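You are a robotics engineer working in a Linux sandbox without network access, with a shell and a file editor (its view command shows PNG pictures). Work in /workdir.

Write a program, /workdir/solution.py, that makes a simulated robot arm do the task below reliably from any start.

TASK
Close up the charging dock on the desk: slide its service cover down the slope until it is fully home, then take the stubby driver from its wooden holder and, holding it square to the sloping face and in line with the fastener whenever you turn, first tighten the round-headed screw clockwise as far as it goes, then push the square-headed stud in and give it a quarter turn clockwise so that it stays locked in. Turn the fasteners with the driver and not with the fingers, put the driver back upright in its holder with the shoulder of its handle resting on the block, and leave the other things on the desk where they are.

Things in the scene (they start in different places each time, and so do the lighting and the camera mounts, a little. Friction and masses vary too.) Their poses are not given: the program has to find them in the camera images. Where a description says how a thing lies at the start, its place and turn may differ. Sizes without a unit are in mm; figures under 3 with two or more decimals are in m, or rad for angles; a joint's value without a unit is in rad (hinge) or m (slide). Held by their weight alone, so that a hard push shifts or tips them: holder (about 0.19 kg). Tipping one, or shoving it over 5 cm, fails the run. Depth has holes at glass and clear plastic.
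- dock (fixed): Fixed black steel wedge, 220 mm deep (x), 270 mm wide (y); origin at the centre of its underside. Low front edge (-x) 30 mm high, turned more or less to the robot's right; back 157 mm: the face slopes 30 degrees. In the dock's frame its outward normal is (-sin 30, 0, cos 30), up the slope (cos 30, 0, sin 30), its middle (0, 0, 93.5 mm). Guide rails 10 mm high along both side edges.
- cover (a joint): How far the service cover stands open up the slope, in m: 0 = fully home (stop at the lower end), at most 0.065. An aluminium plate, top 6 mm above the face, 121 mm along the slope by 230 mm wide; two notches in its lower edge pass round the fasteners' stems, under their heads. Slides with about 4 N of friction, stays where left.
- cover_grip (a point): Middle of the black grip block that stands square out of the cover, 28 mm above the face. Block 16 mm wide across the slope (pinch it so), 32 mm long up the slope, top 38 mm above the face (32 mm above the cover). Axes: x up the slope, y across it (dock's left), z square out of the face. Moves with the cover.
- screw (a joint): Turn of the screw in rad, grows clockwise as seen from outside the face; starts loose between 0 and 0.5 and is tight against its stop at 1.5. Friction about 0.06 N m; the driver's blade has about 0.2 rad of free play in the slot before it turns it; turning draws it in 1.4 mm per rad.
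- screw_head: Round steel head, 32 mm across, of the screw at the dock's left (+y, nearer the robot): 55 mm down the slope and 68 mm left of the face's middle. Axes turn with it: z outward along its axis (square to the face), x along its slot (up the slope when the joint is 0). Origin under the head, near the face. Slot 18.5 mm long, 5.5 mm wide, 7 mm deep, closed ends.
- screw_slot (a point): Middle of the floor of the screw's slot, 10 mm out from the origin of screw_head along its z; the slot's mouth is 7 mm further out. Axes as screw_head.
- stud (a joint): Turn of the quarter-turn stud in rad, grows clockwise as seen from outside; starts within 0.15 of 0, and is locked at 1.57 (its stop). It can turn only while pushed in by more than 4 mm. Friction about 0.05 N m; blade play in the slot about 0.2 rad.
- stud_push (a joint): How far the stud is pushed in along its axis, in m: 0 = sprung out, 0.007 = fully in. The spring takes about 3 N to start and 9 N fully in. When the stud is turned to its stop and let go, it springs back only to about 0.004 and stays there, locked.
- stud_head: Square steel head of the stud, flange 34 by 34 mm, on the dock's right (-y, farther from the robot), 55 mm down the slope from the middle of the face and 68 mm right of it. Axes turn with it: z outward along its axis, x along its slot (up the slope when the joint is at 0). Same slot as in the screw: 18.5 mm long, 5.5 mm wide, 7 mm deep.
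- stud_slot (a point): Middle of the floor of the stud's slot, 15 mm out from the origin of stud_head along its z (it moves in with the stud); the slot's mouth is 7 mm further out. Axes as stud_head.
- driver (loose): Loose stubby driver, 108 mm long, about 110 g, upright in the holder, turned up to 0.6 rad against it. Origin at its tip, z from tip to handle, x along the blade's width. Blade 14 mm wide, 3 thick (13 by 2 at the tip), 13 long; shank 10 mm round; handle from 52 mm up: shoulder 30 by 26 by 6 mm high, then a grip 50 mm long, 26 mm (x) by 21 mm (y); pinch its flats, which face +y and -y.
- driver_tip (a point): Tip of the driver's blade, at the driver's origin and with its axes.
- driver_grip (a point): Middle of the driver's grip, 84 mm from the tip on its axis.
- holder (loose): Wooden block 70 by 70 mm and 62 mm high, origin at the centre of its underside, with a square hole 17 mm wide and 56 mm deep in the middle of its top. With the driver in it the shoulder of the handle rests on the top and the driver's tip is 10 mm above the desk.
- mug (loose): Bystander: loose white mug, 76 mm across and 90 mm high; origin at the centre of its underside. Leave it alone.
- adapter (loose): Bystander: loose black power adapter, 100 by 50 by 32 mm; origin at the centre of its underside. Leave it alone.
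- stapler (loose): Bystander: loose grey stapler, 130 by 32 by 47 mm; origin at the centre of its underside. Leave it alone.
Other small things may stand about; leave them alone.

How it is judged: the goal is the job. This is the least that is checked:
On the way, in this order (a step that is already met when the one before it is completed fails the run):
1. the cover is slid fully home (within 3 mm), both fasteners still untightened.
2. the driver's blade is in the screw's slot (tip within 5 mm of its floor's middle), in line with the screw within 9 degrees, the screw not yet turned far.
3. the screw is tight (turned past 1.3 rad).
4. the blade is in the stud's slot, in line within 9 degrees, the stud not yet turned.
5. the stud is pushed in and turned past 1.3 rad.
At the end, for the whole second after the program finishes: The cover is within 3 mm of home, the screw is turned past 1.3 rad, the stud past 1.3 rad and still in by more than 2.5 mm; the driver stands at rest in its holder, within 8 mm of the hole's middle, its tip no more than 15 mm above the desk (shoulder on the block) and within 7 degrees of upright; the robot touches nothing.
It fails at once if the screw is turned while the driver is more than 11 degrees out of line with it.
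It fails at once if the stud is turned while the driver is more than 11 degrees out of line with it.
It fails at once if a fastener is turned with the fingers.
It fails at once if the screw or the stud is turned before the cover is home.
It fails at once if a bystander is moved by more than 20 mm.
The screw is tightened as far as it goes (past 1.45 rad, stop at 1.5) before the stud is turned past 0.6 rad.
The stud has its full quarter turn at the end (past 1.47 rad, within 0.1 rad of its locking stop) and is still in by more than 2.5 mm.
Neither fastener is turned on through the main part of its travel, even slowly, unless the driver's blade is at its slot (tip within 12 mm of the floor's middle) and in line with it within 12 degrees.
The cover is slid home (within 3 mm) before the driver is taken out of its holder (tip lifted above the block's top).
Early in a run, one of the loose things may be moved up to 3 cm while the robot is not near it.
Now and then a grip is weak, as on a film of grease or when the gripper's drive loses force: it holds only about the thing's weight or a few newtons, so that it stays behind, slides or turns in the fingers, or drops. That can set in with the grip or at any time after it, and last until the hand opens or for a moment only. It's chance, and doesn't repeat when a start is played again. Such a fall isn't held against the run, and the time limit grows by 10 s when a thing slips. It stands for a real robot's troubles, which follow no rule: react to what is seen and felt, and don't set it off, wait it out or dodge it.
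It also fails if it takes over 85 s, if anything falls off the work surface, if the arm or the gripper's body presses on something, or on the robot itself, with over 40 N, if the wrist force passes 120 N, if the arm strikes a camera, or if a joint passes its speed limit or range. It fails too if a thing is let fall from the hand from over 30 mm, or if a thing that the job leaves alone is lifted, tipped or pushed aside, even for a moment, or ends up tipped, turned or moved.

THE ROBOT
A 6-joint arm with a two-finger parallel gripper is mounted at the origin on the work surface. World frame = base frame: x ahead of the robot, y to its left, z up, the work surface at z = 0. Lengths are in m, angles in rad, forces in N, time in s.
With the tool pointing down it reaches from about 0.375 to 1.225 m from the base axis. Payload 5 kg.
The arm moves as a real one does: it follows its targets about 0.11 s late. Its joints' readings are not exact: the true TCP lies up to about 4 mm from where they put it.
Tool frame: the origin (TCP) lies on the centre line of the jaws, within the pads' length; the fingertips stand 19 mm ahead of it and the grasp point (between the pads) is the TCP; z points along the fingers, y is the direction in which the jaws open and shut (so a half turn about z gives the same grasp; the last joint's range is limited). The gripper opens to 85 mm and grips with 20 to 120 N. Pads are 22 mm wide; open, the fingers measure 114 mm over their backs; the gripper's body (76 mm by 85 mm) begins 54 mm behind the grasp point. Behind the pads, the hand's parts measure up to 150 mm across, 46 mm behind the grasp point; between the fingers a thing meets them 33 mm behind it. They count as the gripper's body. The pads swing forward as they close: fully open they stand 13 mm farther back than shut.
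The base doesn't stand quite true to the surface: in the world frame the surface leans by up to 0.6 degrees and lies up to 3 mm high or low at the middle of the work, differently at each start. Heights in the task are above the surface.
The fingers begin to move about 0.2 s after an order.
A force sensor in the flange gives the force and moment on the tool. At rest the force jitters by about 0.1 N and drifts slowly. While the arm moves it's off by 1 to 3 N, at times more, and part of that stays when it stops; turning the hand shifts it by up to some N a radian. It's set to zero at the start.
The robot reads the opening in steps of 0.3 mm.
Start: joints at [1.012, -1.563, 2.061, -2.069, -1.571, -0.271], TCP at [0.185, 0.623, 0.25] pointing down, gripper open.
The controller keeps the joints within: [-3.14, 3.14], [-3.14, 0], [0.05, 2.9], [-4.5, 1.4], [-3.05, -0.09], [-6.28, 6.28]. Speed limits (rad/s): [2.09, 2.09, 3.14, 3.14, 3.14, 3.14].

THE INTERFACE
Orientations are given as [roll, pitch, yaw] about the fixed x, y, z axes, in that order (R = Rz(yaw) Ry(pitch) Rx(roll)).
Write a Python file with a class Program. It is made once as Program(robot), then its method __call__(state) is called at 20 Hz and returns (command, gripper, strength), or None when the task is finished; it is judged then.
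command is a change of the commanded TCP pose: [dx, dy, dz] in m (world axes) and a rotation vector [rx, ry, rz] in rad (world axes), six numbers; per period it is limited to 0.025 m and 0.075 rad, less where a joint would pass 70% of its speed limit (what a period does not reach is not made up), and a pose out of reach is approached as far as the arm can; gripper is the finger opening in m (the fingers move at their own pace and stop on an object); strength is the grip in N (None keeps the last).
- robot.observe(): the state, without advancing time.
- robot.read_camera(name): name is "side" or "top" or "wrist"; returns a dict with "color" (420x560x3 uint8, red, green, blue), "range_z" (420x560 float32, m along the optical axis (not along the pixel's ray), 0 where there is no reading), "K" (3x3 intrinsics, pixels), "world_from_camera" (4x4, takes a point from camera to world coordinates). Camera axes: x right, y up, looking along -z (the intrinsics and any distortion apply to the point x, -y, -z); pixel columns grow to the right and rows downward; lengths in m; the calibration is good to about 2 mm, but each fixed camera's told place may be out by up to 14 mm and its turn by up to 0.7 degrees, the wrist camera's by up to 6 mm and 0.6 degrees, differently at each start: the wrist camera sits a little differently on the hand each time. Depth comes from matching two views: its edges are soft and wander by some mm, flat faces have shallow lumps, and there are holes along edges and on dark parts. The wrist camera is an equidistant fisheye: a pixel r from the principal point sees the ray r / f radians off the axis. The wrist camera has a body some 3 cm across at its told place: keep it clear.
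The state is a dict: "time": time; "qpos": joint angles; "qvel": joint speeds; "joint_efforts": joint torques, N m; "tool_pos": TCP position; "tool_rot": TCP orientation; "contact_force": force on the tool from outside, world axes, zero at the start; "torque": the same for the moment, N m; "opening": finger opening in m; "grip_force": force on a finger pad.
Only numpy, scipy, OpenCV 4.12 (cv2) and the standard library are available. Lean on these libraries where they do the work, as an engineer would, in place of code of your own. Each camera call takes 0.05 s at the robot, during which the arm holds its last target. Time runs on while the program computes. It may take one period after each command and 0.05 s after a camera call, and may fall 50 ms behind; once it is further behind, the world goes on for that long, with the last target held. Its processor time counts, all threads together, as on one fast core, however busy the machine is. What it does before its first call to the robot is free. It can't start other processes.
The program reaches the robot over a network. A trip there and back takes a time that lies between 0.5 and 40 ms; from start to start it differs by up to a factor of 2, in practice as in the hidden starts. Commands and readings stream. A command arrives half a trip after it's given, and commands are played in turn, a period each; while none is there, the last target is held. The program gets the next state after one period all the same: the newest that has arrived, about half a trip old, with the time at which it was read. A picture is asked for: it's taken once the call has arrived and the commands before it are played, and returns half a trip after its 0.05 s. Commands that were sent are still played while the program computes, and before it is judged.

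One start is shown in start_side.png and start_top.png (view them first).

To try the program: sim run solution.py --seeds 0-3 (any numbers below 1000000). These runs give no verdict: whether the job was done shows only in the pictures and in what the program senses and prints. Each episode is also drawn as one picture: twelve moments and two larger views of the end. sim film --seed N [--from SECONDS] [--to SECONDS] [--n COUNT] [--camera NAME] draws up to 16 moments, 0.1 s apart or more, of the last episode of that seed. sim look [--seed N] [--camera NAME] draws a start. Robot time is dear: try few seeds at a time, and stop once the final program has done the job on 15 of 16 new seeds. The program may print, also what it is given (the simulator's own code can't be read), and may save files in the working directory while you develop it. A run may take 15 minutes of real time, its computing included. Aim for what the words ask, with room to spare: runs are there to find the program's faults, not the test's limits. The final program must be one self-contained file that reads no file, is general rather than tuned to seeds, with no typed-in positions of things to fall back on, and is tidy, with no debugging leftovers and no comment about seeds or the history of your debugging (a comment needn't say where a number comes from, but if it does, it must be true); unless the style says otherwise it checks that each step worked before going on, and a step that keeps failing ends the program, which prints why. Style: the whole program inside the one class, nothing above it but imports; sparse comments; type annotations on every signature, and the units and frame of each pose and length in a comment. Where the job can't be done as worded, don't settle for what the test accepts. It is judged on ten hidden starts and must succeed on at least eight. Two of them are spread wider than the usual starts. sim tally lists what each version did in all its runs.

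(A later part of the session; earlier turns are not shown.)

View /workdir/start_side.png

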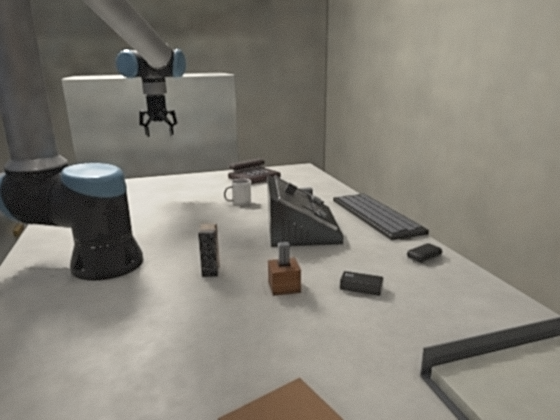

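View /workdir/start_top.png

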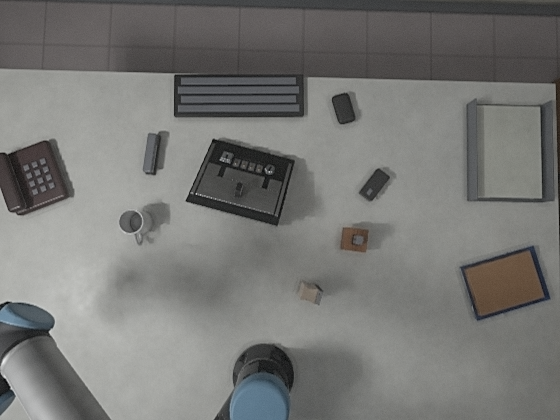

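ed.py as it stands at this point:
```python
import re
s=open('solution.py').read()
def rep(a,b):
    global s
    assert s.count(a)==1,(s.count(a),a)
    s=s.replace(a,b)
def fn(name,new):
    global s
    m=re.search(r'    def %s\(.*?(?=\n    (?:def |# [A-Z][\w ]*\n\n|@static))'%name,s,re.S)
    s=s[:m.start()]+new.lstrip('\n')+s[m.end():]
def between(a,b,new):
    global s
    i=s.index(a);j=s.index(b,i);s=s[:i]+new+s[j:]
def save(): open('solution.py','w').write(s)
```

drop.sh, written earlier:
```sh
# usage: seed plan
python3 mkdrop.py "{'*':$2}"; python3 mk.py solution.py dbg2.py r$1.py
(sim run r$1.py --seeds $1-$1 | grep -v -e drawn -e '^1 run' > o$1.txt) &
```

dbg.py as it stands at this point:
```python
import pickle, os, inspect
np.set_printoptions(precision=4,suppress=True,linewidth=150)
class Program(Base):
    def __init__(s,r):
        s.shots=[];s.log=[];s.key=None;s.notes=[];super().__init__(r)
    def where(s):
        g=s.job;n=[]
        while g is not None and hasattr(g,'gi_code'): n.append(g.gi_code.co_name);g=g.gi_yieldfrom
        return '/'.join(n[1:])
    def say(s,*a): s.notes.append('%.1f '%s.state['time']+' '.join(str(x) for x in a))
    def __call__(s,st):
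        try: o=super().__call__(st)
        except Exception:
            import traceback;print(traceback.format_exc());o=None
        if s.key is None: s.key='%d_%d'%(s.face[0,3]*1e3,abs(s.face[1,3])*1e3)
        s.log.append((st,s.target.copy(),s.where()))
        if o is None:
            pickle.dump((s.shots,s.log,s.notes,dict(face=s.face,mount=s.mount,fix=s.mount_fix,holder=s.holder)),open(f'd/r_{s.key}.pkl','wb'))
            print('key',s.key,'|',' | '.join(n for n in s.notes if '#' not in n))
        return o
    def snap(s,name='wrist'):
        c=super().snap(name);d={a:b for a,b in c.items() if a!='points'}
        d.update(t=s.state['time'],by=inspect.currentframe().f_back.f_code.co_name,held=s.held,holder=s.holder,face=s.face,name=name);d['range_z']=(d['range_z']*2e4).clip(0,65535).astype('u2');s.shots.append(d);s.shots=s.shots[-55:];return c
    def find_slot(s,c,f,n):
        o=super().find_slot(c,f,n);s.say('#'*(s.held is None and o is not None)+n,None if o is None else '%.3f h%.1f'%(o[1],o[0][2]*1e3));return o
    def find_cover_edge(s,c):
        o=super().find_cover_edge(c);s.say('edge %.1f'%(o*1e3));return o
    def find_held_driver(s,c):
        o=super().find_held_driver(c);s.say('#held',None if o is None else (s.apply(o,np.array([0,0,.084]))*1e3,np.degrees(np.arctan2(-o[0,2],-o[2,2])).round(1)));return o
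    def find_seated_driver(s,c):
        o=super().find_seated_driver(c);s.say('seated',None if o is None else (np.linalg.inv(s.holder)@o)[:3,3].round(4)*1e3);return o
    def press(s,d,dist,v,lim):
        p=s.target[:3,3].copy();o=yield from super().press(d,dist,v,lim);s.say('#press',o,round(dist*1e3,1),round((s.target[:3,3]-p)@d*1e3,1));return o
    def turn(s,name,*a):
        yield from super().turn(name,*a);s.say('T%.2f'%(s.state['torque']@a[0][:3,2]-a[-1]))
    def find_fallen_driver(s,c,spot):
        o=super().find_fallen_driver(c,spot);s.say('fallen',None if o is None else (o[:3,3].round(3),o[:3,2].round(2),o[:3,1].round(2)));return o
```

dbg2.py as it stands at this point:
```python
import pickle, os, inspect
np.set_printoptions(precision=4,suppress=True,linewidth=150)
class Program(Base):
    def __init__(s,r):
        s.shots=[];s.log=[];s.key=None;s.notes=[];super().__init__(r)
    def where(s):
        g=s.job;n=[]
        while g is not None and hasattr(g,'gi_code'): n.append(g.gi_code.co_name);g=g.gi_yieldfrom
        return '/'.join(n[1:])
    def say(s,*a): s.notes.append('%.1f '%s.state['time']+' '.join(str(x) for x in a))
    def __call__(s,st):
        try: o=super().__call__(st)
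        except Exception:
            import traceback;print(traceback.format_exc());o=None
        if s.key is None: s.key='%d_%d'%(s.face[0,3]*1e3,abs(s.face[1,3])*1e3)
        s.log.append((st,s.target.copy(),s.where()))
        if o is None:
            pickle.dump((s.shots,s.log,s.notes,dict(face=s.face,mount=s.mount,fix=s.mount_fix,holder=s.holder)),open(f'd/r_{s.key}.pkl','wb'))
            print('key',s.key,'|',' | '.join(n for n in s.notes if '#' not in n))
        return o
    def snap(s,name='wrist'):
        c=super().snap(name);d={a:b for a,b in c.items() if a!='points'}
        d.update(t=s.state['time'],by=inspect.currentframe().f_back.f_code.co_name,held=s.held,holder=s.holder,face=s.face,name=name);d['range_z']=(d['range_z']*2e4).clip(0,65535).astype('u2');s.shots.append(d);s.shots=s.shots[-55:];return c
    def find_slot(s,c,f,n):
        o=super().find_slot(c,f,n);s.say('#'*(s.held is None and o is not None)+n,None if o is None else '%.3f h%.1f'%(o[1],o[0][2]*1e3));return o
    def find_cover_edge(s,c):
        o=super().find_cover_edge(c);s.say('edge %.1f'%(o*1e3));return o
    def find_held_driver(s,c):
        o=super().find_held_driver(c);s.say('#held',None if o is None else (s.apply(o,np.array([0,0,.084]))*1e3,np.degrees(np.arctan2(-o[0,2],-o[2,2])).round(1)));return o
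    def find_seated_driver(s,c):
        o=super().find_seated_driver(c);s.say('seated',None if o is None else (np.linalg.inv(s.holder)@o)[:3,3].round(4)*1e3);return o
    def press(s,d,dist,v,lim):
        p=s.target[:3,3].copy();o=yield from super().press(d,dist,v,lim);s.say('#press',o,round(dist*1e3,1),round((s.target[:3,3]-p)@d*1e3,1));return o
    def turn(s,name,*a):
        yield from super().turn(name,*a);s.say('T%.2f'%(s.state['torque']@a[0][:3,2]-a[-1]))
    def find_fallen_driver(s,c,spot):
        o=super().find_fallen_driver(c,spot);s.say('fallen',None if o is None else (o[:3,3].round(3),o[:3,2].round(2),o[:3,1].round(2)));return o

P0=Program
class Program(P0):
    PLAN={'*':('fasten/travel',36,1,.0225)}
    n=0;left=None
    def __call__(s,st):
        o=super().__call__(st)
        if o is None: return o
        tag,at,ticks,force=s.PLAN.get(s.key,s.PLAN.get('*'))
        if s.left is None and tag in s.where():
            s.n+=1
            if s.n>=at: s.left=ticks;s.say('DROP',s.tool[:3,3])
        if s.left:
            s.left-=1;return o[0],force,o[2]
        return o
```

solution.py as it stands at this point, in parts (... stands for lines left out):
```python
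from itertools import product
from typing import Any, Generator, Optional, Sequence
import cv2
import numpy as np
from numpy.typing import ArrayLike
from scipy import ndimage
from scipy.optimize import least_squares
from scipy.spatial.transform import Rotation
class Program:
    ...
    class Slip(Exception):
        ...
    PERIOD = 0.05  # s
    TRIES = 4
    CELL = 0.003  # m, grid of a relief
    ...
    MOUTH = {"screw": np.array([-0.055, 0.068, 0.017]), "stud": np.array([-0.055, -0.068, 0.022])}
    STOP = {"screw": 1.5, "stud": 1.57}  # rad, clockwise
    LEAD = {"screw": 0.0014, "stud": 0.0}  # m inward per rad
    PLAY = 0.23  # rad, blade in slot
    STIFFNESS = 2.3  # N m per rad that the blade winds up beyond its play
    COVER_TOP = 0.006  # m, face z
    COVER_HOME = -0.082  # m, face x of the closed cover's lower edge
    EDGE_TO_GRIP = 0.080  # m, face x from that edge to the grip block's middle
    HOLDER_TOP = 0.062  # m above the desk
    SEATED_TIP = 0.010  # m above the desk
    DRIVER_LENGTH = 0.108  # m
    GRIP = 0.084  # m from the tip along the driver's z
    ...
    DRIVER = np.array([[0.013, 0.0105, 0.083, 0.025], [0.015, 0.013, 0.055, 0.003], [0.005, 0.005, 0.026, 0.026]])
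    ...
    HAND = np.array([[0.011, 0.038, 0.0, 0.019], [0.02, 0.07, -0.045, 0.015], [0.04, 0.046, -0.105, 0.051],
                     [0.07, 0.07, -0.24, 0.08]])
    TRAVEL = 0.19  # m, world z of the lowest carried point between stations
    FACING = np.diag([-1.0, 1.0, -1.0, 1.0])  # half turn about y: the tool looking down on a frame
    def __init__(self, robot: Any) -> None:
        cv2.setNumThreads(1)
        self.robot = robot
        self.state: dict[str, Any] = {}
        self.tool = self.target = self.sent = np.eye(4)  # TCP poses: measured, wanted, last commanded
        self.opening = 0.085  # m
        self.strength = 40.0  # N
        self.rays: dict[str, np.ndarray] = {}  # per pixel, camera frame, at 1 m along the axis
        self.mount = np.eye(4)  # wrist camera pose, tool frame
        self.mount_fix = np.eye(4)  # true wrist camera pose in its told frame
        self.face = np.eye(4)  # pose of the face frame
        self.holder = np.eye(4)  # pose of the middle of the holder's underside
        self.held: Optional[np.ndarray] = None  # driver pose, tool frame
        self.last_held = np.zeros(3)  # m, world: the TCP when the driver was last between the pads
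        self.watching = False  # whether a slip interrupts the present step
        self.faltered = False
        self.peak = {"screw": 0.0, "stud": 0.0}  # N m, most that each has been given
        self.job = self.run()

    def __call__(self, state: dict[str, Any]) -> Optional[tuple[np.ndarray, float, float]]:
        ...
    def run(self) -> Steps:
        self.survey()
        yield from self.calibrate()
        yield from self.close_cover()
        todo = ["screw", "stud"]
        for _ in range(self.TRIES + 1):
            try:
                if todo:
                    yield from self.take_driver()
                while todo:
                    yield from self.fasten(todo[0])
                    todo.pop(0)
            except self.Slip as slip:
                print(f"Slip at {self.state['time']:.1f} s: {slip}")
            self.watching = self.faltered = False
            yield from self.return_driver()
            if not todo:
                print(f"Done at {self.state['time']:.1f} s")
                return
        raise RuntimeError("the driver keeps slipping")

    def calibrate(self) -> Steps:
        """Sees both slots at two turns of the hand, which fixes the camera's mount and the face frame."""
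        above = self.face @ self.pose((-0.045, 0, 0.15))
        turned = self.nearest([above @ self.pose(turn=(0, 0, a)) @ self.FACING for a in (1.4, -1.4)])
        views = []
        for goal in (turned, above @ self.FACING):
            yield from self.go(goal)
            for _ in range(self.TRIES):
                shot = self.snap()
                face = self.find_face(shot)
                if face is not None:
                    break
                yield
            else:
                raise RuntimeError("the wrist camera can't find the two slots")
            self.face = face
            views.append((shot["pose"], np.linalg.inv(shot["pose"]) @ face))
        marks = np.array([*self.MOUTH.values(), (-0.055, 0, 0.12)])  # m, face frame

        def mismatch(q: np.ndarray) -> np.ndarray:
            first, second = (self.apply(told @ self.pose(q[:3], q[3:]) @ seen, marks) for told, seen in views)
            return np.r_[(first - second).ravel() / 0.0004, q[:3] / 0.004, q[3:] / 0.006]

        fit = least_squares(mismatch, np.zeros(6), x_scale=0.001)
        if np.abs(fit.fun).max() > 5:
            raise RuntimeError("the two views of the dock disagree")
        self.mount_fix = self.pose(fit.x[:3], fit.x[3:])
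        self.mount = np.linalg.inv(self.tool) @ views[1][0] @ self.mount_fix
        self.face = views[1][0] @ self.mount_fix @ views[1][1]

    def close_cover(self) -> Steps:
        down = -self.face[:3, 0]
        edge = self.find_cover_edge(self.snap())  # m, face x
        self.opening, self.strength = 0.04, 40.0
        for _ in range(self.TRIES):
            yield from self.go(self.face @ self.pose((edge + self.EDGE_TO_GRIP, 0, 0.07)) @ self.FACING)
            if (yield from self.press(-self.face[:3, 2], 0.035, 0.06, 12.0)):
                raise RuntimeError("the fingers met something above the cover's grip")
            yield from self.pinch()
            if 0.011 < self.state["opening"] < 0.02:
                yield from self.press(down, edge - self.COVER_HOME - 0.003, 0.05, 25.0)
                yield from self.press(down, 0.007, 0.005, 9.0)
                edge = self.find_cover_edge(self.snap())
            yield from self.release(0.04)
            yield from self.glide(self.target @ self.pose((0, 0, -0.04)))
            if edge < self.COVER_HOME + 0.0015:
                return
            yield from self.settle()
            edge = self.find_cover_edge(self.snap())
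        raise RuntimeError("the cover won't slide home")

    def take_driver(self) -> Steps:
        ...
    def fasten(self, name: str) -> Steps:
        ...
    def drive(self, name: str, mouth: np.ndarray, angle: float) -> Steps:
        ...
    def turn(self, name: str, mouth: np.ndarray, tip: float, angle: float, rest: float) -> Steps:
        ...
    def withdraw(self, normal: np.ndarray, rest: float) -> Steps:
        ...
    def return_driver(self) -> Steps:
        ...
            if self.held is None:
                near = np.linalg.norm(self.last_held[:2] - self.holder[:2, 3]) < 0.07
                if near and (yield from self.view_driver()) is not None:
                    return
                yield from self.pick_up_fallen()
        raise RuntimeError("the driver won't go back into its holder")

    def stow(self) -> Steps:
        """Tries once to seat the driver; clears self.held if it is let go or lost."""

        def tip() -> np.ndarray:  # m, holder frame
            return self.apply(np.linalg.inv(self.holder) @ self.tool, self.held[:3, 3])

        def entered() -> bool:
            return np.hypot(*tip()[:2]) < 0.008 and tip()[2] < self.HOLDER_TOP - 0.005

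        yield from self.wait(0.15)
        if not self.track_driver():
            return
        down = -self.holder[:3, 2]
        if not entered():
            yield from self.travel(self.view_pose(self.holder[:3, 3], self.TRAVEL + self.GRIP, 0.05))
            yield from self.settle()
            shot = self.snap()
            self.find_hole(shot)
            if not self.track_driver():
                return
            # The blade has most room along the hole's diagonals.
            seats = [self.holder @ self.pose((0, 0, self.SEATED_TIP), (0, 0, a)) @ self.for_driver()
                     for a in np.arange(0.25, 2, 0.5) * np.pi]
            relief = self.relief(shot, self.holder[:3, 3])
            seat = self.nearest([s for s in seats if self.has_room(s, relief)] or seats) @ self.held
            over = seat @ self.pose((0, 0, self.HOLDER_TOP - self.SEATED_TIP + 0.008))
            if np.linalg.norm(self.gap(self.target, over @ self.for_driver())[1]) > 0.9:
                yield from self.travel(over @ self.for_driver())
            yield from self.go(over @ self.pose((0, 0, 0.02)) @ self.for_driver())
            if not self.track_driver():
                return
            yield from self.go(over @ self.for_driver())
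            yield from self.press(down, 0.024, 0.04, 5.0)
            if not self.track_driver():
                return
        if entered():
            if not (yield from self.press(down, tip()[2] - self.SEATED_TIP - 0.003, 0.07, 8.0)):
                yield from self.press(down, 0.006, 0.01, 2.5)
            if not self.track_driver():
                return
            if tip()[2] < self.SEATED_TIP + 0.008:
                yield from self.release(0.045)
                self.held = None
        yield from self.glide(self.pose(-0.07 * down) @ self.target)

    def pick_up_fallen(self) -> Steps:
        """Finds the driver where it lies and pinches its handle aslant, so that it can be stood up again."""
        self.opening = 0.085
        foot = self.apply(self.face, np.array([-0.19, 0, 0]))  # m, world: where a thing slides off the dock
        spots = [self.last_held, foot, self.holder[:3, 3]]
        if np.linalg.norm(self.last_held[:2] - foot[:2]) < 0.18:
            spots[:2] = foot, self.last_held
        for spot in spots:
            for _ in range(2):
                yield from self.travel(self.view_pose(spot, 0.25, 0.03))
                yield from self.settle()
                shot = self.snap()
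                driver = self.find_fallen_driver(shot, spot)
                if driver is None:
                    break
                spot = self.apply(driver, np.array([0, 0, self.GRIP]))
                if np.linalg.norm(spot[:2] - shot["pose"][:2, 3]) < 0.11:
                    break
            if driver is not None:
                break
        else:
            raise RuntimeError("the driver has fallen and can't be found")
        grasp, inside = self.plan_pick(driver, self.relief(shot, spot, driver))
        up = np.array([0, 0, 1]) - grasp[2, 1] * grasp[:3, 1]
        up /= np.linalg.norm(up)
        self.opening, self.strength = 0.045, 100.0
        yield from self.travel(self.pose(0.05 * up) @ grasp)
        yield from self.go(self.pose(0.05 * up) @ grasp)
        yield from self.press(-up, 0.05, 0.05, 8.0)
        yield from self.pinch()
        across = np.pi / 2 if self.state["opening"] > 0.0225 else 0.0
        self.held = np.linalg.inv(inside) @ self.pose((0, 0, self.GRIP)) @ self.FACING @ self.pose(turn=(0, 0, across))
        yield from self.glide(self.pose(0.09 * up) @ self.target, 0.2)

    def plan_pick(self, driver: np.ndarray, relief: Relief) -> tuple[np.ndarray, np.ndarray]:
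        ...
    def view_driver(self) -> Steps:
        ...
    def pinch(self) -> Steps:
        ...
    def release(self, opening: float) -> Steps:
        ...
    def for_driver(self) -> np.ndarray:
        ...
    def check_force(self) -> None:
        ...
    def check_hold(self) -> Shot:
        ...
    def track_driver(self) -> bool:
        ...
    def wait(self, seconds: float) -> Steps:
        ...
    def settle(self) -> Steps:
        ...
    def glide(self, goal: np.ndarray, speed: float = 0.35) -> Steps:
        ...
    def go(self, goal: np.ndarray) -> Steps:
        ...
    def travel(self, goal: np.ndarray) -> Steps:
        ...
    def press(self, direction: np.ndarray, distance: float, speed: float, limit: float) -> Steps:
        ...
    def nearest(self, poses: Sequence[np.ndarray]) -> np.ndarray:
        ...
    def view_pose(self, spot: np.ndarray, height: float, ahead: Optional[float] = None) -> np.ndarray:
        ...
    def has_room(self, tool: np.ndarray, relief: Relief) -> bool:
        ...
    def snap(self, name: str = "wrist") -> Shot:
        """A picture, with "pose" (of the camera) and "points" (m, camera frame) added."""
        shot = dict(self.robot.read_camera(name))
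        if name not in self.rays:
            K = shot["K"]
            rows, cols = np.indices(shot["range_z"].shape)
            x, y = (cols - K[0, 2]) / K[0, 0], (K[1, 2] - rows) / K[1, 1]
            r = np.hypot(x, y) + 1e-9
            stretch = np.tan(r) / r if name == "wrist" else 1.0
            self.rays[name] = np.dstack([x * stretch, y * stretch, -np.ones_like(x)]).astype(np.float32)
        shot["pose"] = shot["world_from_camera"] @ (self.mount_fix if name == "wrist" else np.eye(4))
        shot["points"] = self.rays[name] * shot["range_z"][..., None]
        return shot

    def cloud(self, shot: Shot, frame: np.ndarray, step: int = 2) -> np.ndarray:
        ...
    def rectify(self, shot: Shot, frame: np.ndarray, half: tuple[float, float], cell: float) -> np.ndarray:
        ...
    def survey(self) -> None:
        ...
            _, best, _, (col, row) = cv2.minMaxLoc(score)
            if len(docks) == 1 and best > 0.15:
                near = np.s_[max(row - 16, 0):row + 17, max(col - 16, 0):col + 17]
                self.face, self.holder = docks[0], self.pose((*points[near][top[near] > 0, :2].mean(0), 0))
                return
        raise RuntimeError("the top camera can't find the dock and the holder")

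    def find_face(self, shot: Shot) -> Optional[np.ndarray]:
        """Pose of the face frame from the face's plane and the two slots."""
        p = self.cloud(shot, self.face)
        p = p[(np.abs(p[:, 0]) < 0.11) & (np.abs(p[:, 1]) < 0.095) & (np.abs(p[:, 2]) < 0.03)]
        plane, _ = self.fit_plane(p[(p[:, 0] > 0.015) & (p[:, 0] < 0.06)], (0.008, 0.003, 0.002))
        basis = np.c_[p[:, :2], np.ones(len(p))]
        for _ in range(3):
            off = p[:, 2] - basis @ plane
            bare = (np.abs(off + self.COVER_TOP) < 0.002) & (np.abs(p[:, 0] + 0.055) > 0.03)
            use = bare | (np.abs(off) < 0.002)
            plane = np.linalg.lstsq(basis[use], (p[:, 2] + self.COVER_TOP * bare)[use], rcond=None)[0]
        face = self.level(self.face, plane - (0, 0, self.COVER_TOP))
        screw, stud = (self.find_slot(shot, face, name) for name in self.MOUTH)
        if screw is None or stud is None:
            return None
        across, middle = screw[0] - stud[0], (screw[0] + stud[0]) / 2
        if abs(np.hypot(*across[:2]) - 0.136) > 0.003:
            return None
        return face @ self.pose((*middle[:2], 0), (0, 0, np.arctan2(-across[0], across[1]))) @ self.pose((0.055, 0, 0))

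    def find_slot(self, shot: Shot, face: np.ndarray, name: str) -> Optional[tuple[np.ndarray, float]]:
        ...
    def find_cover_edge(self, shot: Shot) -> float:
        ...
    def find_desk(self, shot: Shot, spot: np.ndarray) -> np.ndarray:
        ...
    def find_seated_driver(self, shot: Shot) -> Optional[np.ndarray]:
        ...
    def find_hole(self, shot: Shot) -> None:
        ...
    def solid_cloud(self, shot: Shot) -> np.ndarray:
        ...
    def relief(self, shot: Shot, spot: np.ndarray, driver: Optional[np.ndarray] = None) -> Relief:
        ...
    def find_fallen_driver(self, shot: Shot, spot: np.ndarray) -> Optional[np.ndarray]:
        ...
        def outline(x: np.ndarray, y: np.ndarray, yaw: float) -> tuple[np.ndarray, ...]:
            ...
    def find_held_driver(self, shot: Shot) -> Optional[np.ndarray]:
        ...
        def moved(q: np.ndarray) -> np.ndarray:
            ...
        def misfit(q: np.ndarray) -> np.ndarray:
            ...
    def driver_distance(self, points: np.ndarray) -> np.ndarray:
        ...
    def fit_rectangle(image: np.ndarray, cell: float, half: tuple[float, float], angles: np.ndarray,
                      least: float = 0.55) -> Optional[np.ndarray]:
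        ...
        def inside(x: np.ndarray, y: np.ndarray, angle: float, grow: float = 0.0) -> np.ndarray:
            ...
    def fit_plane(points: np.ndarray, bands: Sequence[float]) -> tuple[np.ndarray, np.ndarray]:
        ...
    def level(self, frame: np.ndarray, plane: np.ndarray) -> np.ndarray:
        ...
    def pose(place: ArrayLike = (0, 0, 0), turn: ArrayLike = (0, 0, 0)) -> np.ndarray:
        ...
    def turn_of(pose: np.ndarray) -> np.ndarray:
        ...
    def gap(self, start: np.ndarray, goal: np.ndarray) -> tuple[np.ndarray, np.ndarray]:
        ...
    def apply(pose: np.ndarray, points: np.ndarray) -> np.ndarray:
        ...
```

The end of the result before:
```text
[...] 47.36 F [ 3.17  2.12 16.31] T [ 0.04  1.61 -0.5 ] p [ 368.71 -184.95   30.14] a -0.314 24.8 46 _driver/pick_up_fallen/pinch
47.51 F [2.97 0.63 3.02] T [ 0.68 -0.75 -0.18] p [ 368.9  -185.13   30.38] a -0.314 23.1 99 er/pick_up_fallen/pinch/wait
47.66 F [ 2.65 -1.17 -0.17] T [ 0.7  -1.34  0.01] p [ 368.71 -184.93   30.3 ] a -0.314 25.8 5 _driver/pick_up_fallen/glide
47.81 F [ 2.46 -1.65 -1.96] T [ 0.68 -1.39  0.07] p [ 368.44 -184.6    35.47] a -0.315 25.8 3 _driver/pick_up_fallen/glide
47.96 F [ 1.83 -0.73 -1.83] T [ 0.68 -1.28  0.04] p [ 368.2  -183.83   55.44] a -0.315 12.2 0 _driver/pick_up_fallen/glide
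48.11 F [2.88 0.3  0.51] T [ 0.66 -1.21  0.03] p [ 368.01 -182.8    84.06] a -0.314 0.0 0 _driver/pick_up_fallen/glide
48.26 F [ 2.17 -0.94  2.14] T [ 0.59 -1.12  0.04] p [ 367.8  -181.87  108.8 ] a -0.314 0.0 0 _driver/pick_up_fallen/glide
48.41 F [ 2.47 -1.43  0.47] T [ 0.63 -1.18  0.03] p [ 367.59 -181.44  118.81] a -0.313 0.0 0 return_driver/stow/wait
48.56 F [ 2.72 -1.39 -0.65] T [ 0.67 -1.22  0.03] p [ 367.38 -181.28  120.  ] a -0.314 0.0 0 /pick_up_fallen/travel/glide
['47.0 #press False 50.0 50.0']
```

```bash
cd /workdir; python3 - <<'E'
from ed import *
fn('find_hole','''
    def find_holder(self, shot: Shot) -> Optional[np.ndarray]:
        """The holder's pose from its empty hole."""
        desk = self.find_desk(shot, self.holder[:3, 3])
        p = self.cloud(shot, desk)
        block = p[(np.hypot(p[:, 0], p[:, 1]) < 0.07) & (np.abs(p[:, 2] - self.HOLDER_TOP) < 0.003)]
        if len(block) < 100:
            return None
        frame = desk @ self.pose(np.median(block, 0))
        red = self.rectify(shot, frame, (0.028, 0.028), 0.0004)[..., 0]
        hole = self.fit_rectangle(red, 0.0004, (0.0085, 0.0085), np.arange(0, np.pi / 2, 0.15))
        if hole is None:
            return None
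        return frame @ self.pose((*hole[:2], -self.HOLDER_TOP), (0, 0, hole[2]))
''')
fn('stow','''
    def stow(self) -> Steps:
        """Tries once to seat the driver; clears self.held if it is let go or lost."""

        def tip() -> np.ndarray:  # m, holder frame
            return self.apply(np.linalg.inv(self.holder) @ self.tool, self.held[:3, 3])

        def entered() -> bool:
            return np.hypot(*tip()[:2]) < 0.008 and tip()[2] < self.HOLDER_TOP - 0.005

        yield from self.wait(0.15)
        if self.track_driver() and not entered():
            yield from self.aim_at_hole()
            if self.held is not None:
                yield from self.press(-self.holder[:3, 2], 0.024, 0.04, 5.0)
                self.track_driver()
        if self.held is None:
            return
        down = -self.holder[:3, 2]
        if entered():
            if not (yield from self.press(down, tip()[2] - self.SEATED_TIP - 0.003, 0.07, 8.0)):
                yield from self.press(down, 0.009, 0.01, 2.5)
            if self.track_driver() and tip()[2] < self.SEATED_TIP + 0.01:
                yield from self.release(0.045)
                self.held = None
        yield from self.glide(self.pose(-0.07 * down) @ self.target)

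    def aim_at_hole(self) -> Steps:
        """Brings the held driver upright with its tip just above the holder's hole."""
        yield from self.travel(self.view_pose(self.holder[:3, 3], self.TRAVEL + self.GRIP, 0.05))
        yield from self.settle()
        for _ in range(self.TRIES):
            shot = self.snap()
            holder = self.find_holder(shot)
            if holder is not None:
                break
            yield
        else:
            raise RuntimeError("the holder's hole can't be seen")
        self.holder = holder
        if not self.track_driver():
            return
        # The blade has most room along the hole's diagonals.
        seats = [holder @ self.pose((0, 0, self.SEATED_TIP), (0, 0, a)) @ self.for_driver()
                 for a in np.arange(0.25, 2, 0.5) * np.pi]
        relief = self.relief(shot, holder[:3, 3])
        seat = self.nearest([s for s in seats if self.has_room(s, relief)] or seats) @ self.held
        over = seat @ self.pose((0, 0, self.HOLDER_TOP - self.SEATED_TIP + 0.008))  # driver pose
        if np.linalg.norm(self.gap(self.target, over @ self.for_driver())[1]) > 0.9:
            yield from self.travel(over @ self.for_driver())
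        yield from self.go(over @ self.pose((0, 0, 0.02)) @ self.for_driver())
        # Errors of the arm and the camera only cancel if the hole is seen at the hand's present tilt.
        again = self.find_holder(self.snap()) if self.tool[2, 2] > -0.97 else None
        if again is not None and np.linalg.norm(self.gap(holder, again)[0]) < 0.009:
            self.holder, over = again, self.pose(self.gap(holder, again)[0]) @ over
        if self.track_driver():
            yield from self.go(over @ self.for_driver())
''')
rep('''        yield from self.press(-up, 0.05, 0.05, 8.0)
''','''        touched = (yield from self.press(-up, 0.041, 0.05, 8.0)) or (yield from self.press(-up, 0.014, 0.012, 4.0))
        yield from self.glide(self.pose(0.003 * up) @ self.target if touched else grasp)
''')
rep('''            if 0.011 < self.state["opening"] < 0.02:
''','''            stopped = False
            if 0.011 < self.state["opening"] < 0.02:
''')
rep("                yield from self.press(down, 0.007, 0.005, 9.0)","                stopped = yield from self.press(down, 0.007, 0.005, 9.0)")
rep("if edge < self.COVER_HOME + 0.0015:","if edge < self.COVER_HOME + (0.0022 if stopped else 0.001):")
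save()
E
cat > t7.py <<'E'
import pickle,numpy as np,time,sys,glob
from solution import Program
np.set_printoptions(precision=2,suppress=True,linewidth=150)
class Rb:
    def read_camera(s,n): return dict(s.c,range_z=(s.c['range_z']/2e4).astype('f4'))
for f in glob.glob('d/r_*.pkl'):
  sh,log,notes,x=pickle.load(open(f,'rb'))
  r=Rb();P=Program(r);P.mount_fix=x['fix'];P.face=x['face'];P.mount=x['mount'];print(f)
  for c in sh[:6]:
    if c['by'] in('close_cover','calibrate'):
        r.c=c;s=P.snap();o=[P.find_slot(s,P.face,n) for n in P.MOUTH]
        if None not in o: print(c['t'],o[0][0]*1e3,o[1][0]*1e3,round(1e3*np.linalg.norm((o[0][0]-o[1][0])[:2]),2))
E
python3 t7.py
```

```text
d/r_518_62.pkl
3.0083 [-54.91  68.31  16.81] [-55.26 -68.38  22.25] 136.7
5.0167 [-55.01  68.23  17.14] [-55.01 -68.23  22.23] 136.46
5.0167 [-54.95  68.27  16.96] [-55.05 -68.15  22.41] 136.42
9.5833 [-56.01  68.44  17.48] [-56.06 -67.89  22.44] 136.33
d/r_600_25.pkl
3.4167 [-54.99  67.71  16.74] [-54.94 -67.69  22.13] 135.39
5.4333 [-55.02  67.61  16.96] [-55.   -67.61  22.08] 135.22
5.4333 [-55.02  67.62  16.9 ] [-55.02 -67.58  22.16] 135.19
10.0 [-55.66  68.1   16.  ] [-55.85 -66.97  21.05] 135.07
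d/r_546_129.pkl
2.95 [-55.02  68.13  16.71] [-54.93 -68.09  22.14] 136.22
5.1 [-55.01  68.08  16.72] [-55.01 -68.07  22.1 ] 136.15
5.1 [-55.04  68.06  16.81] [-55.03 -68.05  22.18] 136.1
9.9167 [-56.09  68.79  16.63] [-56.03 -67.17  21.97] 135.96
d/r_607_118.pkl
3.0167 [-54.89  67.46  16.68] [-55.13 -67.56  22.19] 135.02
5.125 [-55.01  67.36  16.98] [-55.01 -67.36  21.84] 134.72
5.125 [-55.    67.37  16.94] [-55.02 -67.34  21.91] 134.71
10.05 [-55.42  68.21  15.59] [-55.26 -66.48  20.55] 134.69
11.15 [-55.09  68.32  16.14] [-55.06 -66.44  20.96] 134.76
```

```bash
cd /workdir; python3 - <<'E'
from ed import *
between('        views = []\n','        marks = ','''        shots, scales = [], []
        for goal in (turned, above @ self.FACING):
            yield from self.go(goal)
            for _ in range(self.TRIES):
                shot = self.snap()
                found = self.find_face(shot)
                if found is not None:
                    break
                yield
            else:
                raise RuntimeError("the wrist camera can't find the two slots")
            self.face = found[0]
            shots.append(shot)
            scales.append(found[1])
        self.depth_scale = float(np.mean(scales))
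        views = []  # told camera pose, and the face's pose in the camera frame
        for shot in shots:
            found = self.find_face(dict(shot, points=self.depth_scale * shot["points"]))
            if found is None:
                raise RuntimeError("the wrist camera can't find the two slots")
            views.append((shot["pose"], np.linalg.inv(shot["pose"]) @ found[0]))
''')
rep("which fixes the camera's mount and the face frame","which fixes the camera's mount and scale and the face frame")
rep('''        self.face = np.eye(4)  #''','''        self.depth_scale = 1.0  # true over read wrist depth
        self.face = np.eye(4)  #''')
rep('''        shot["points"] = self.rays[name] * shot["range_z"][..., None]''','''        shot["points"] = self.rays[name] * (shot["range_z"] * (self.depth_scale if name == "wrist" else 1.0))[..., None]''')
rep('''    def find_face(self, shot: Shot) -> Optional[np.ndarray]:
        """Pose of the face frame from the face's plane and the two slots."""''','''    def find_face(self, shot: Shot) -> Optional[tuple[np.ndarray, float]]:
        """Pose of the face frame from its plane and the two slots, and their true over their seen spacing."""''')
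between("        if abs(np.hypot(*across[:2]) - 0.136)","\n    def find_slot",'''        scale = 2 * self.MOUTH["screw"][1] / np.hypot(*across[:2])
        if abs(scale - 1) > 0.035:
            return None
        between = face @ self.pose((*middle[:2], 0), (0, 0, np.arctan2(-across[0], across[1])))
        return between @ self.pose((-self.MOUTH["screw"][0], 0, 0)), scale
''')
save()
E
sed -i "s/holder=s.holder)),open/holder=s.holder,scale=s.depth_scale)),open/" dbg.py
. ./drop.sh 11 "('fasten/go',8,8,.035)"; . ./drop.sh 13 "('fasten/travel',36,1,.0225)"; . ./drop.sh 14 "('drive/press',20,3,.0225)";  . ./drop.sh 15 "('fasten/travel',38,8,.035)";wait; cat o1[1345].txt
```

```text
seed 11: ran (75.54 s, 1.45 s of it while the program computed)
  peaks (forces smoothed over 0.04 s; joint_speed as a share of its limit): {'wrist_N': 24.72, 'joint_speed': 0.49}
  printed:
    Slip at 20.1 s: the grip has given way
    Done at 74.1 s
    key 518_62 | 4.8 edge -31.8 | 9.6 edge -82.1 | 13.4 seated [12.5 -6.   6.1] | 13.8 seated [13.2 -6.1  6. ] | 19.8 DROP [ 0.5715 -0.0255  0.2482] | 21.4 fallen (array([ 0.611, -0.066,  0.011]), array([ 1.  ,  0.04, -0.07]), array([ 0.04, -1.  , -0.01])) | 39.7 seated [0.7 2.8 8.1] | 40.0 seated [0.  0.1 9.8] | 47.5 screw 0.114 h16.9 | 52.9 T1.15 | 56.4 screw 1.488 h15.3 | 57.4 stud 0.087 h22.0 | 63.2 T0.21 | 65.1 stud 1.559 h18.4 | 74.1 seated [ 0.7  1.3 10.4]
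seed 13: ran (62.46 s, 1.47 s of it while the program computed)
  peaks (forces smoothed over 0.04 s; joint_speed as a share of its limit): {'wrist_N': 23.09, 'joint_speed': 0.46}
  printed:
    Slip at 19.3 s: the grip has given way
    Done at 61.0 s
    key 607_118 | 4.7 edge -21.7 | 10.0 edge -82.0 | 13.4 seated [-12.3  -9.7  13.1] | 13.9 seated [-12.6 -10.7  13.1] | 19.0 DROP [ 0.5919 -0.0555  0.2741] | 27.4 seated [ 0.7 -0.8 10.1] | 27.7 seated [0.1 0.  9.9] | 33.9 screw 0.024 h17.0 | 39.6 T1.01 | 43.1 screw 1.489 h15.4 | 44.1 stud 0.033 h21.8 | 50.1 T0.09 | 52.0 stud 1.578 h18.2 | 61.0 seated [-0.3  0.8  9.4]
seed 14: ran (77.05 s, 1.35 s of it while the program computed)
  peaks (forces smoothed over 0.04 s; joint_speed as a share of its limit): {'wrist_N': 21.36, 'joint_speed': 0.51}
  printed:
    Slip at 22.0 s: the grip has given way
    Done at 75.6 s
    key 588_59 | 4.8 edge -45.3 | 9.3 edge -81.7 | 12.5 seated [  6.3 -13.9  12.7] | 12.9 seated [  6.5 -14.7  12.9] | 19.0 screw 0.081 h17.2 | 20.7 DROP [ 0.6831 -0.0144  0.1528] | 23.4 fallen (array([0.714, 0.005, 0.018]), array([ 0.99,  0.15, -0.02]), array([ 0.15, -0.99, -0.04])) | 42.1 seated [0.2 3.3 9.4] | 42.4 seated [-0.1  0.  10. ] | 49.4 screw 0.081 h17.3 | 54.9 T1.18 | 58.4 screw 1.485 h15.6 | 59.5 stud 0.111 h21.6 | 65.2 T0.19 | 67.0 stud 1.567 h17.9 | 75.6 seated [-1.   0.7 10. ]
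seed 15: ran (26.82 s, 1.88 s of it while the program computed)
  peaks (forces smoothed over 0.04 s; joint_speed as a share of its limit): {'wrist_N': 24.94, 'joint_speed': 0.44}
  printed:
    Slip at 20.1 s: the grip has given way
    Stopped at 25.1 s: the driver has fallen and can't be found
    key 578_108 | 5.1 edge -26.8 | 10.1 edge -82.2 | 13.8 seated [  3.2 -16.2   7.1] | 14.2 seated [  3.6 -17.3   7.2] | 19.6 DROP [ 0.5784 -0.198   0.2739] | 21.4 fallen None | 22.8 fallen None | 25.1 fallen None
```

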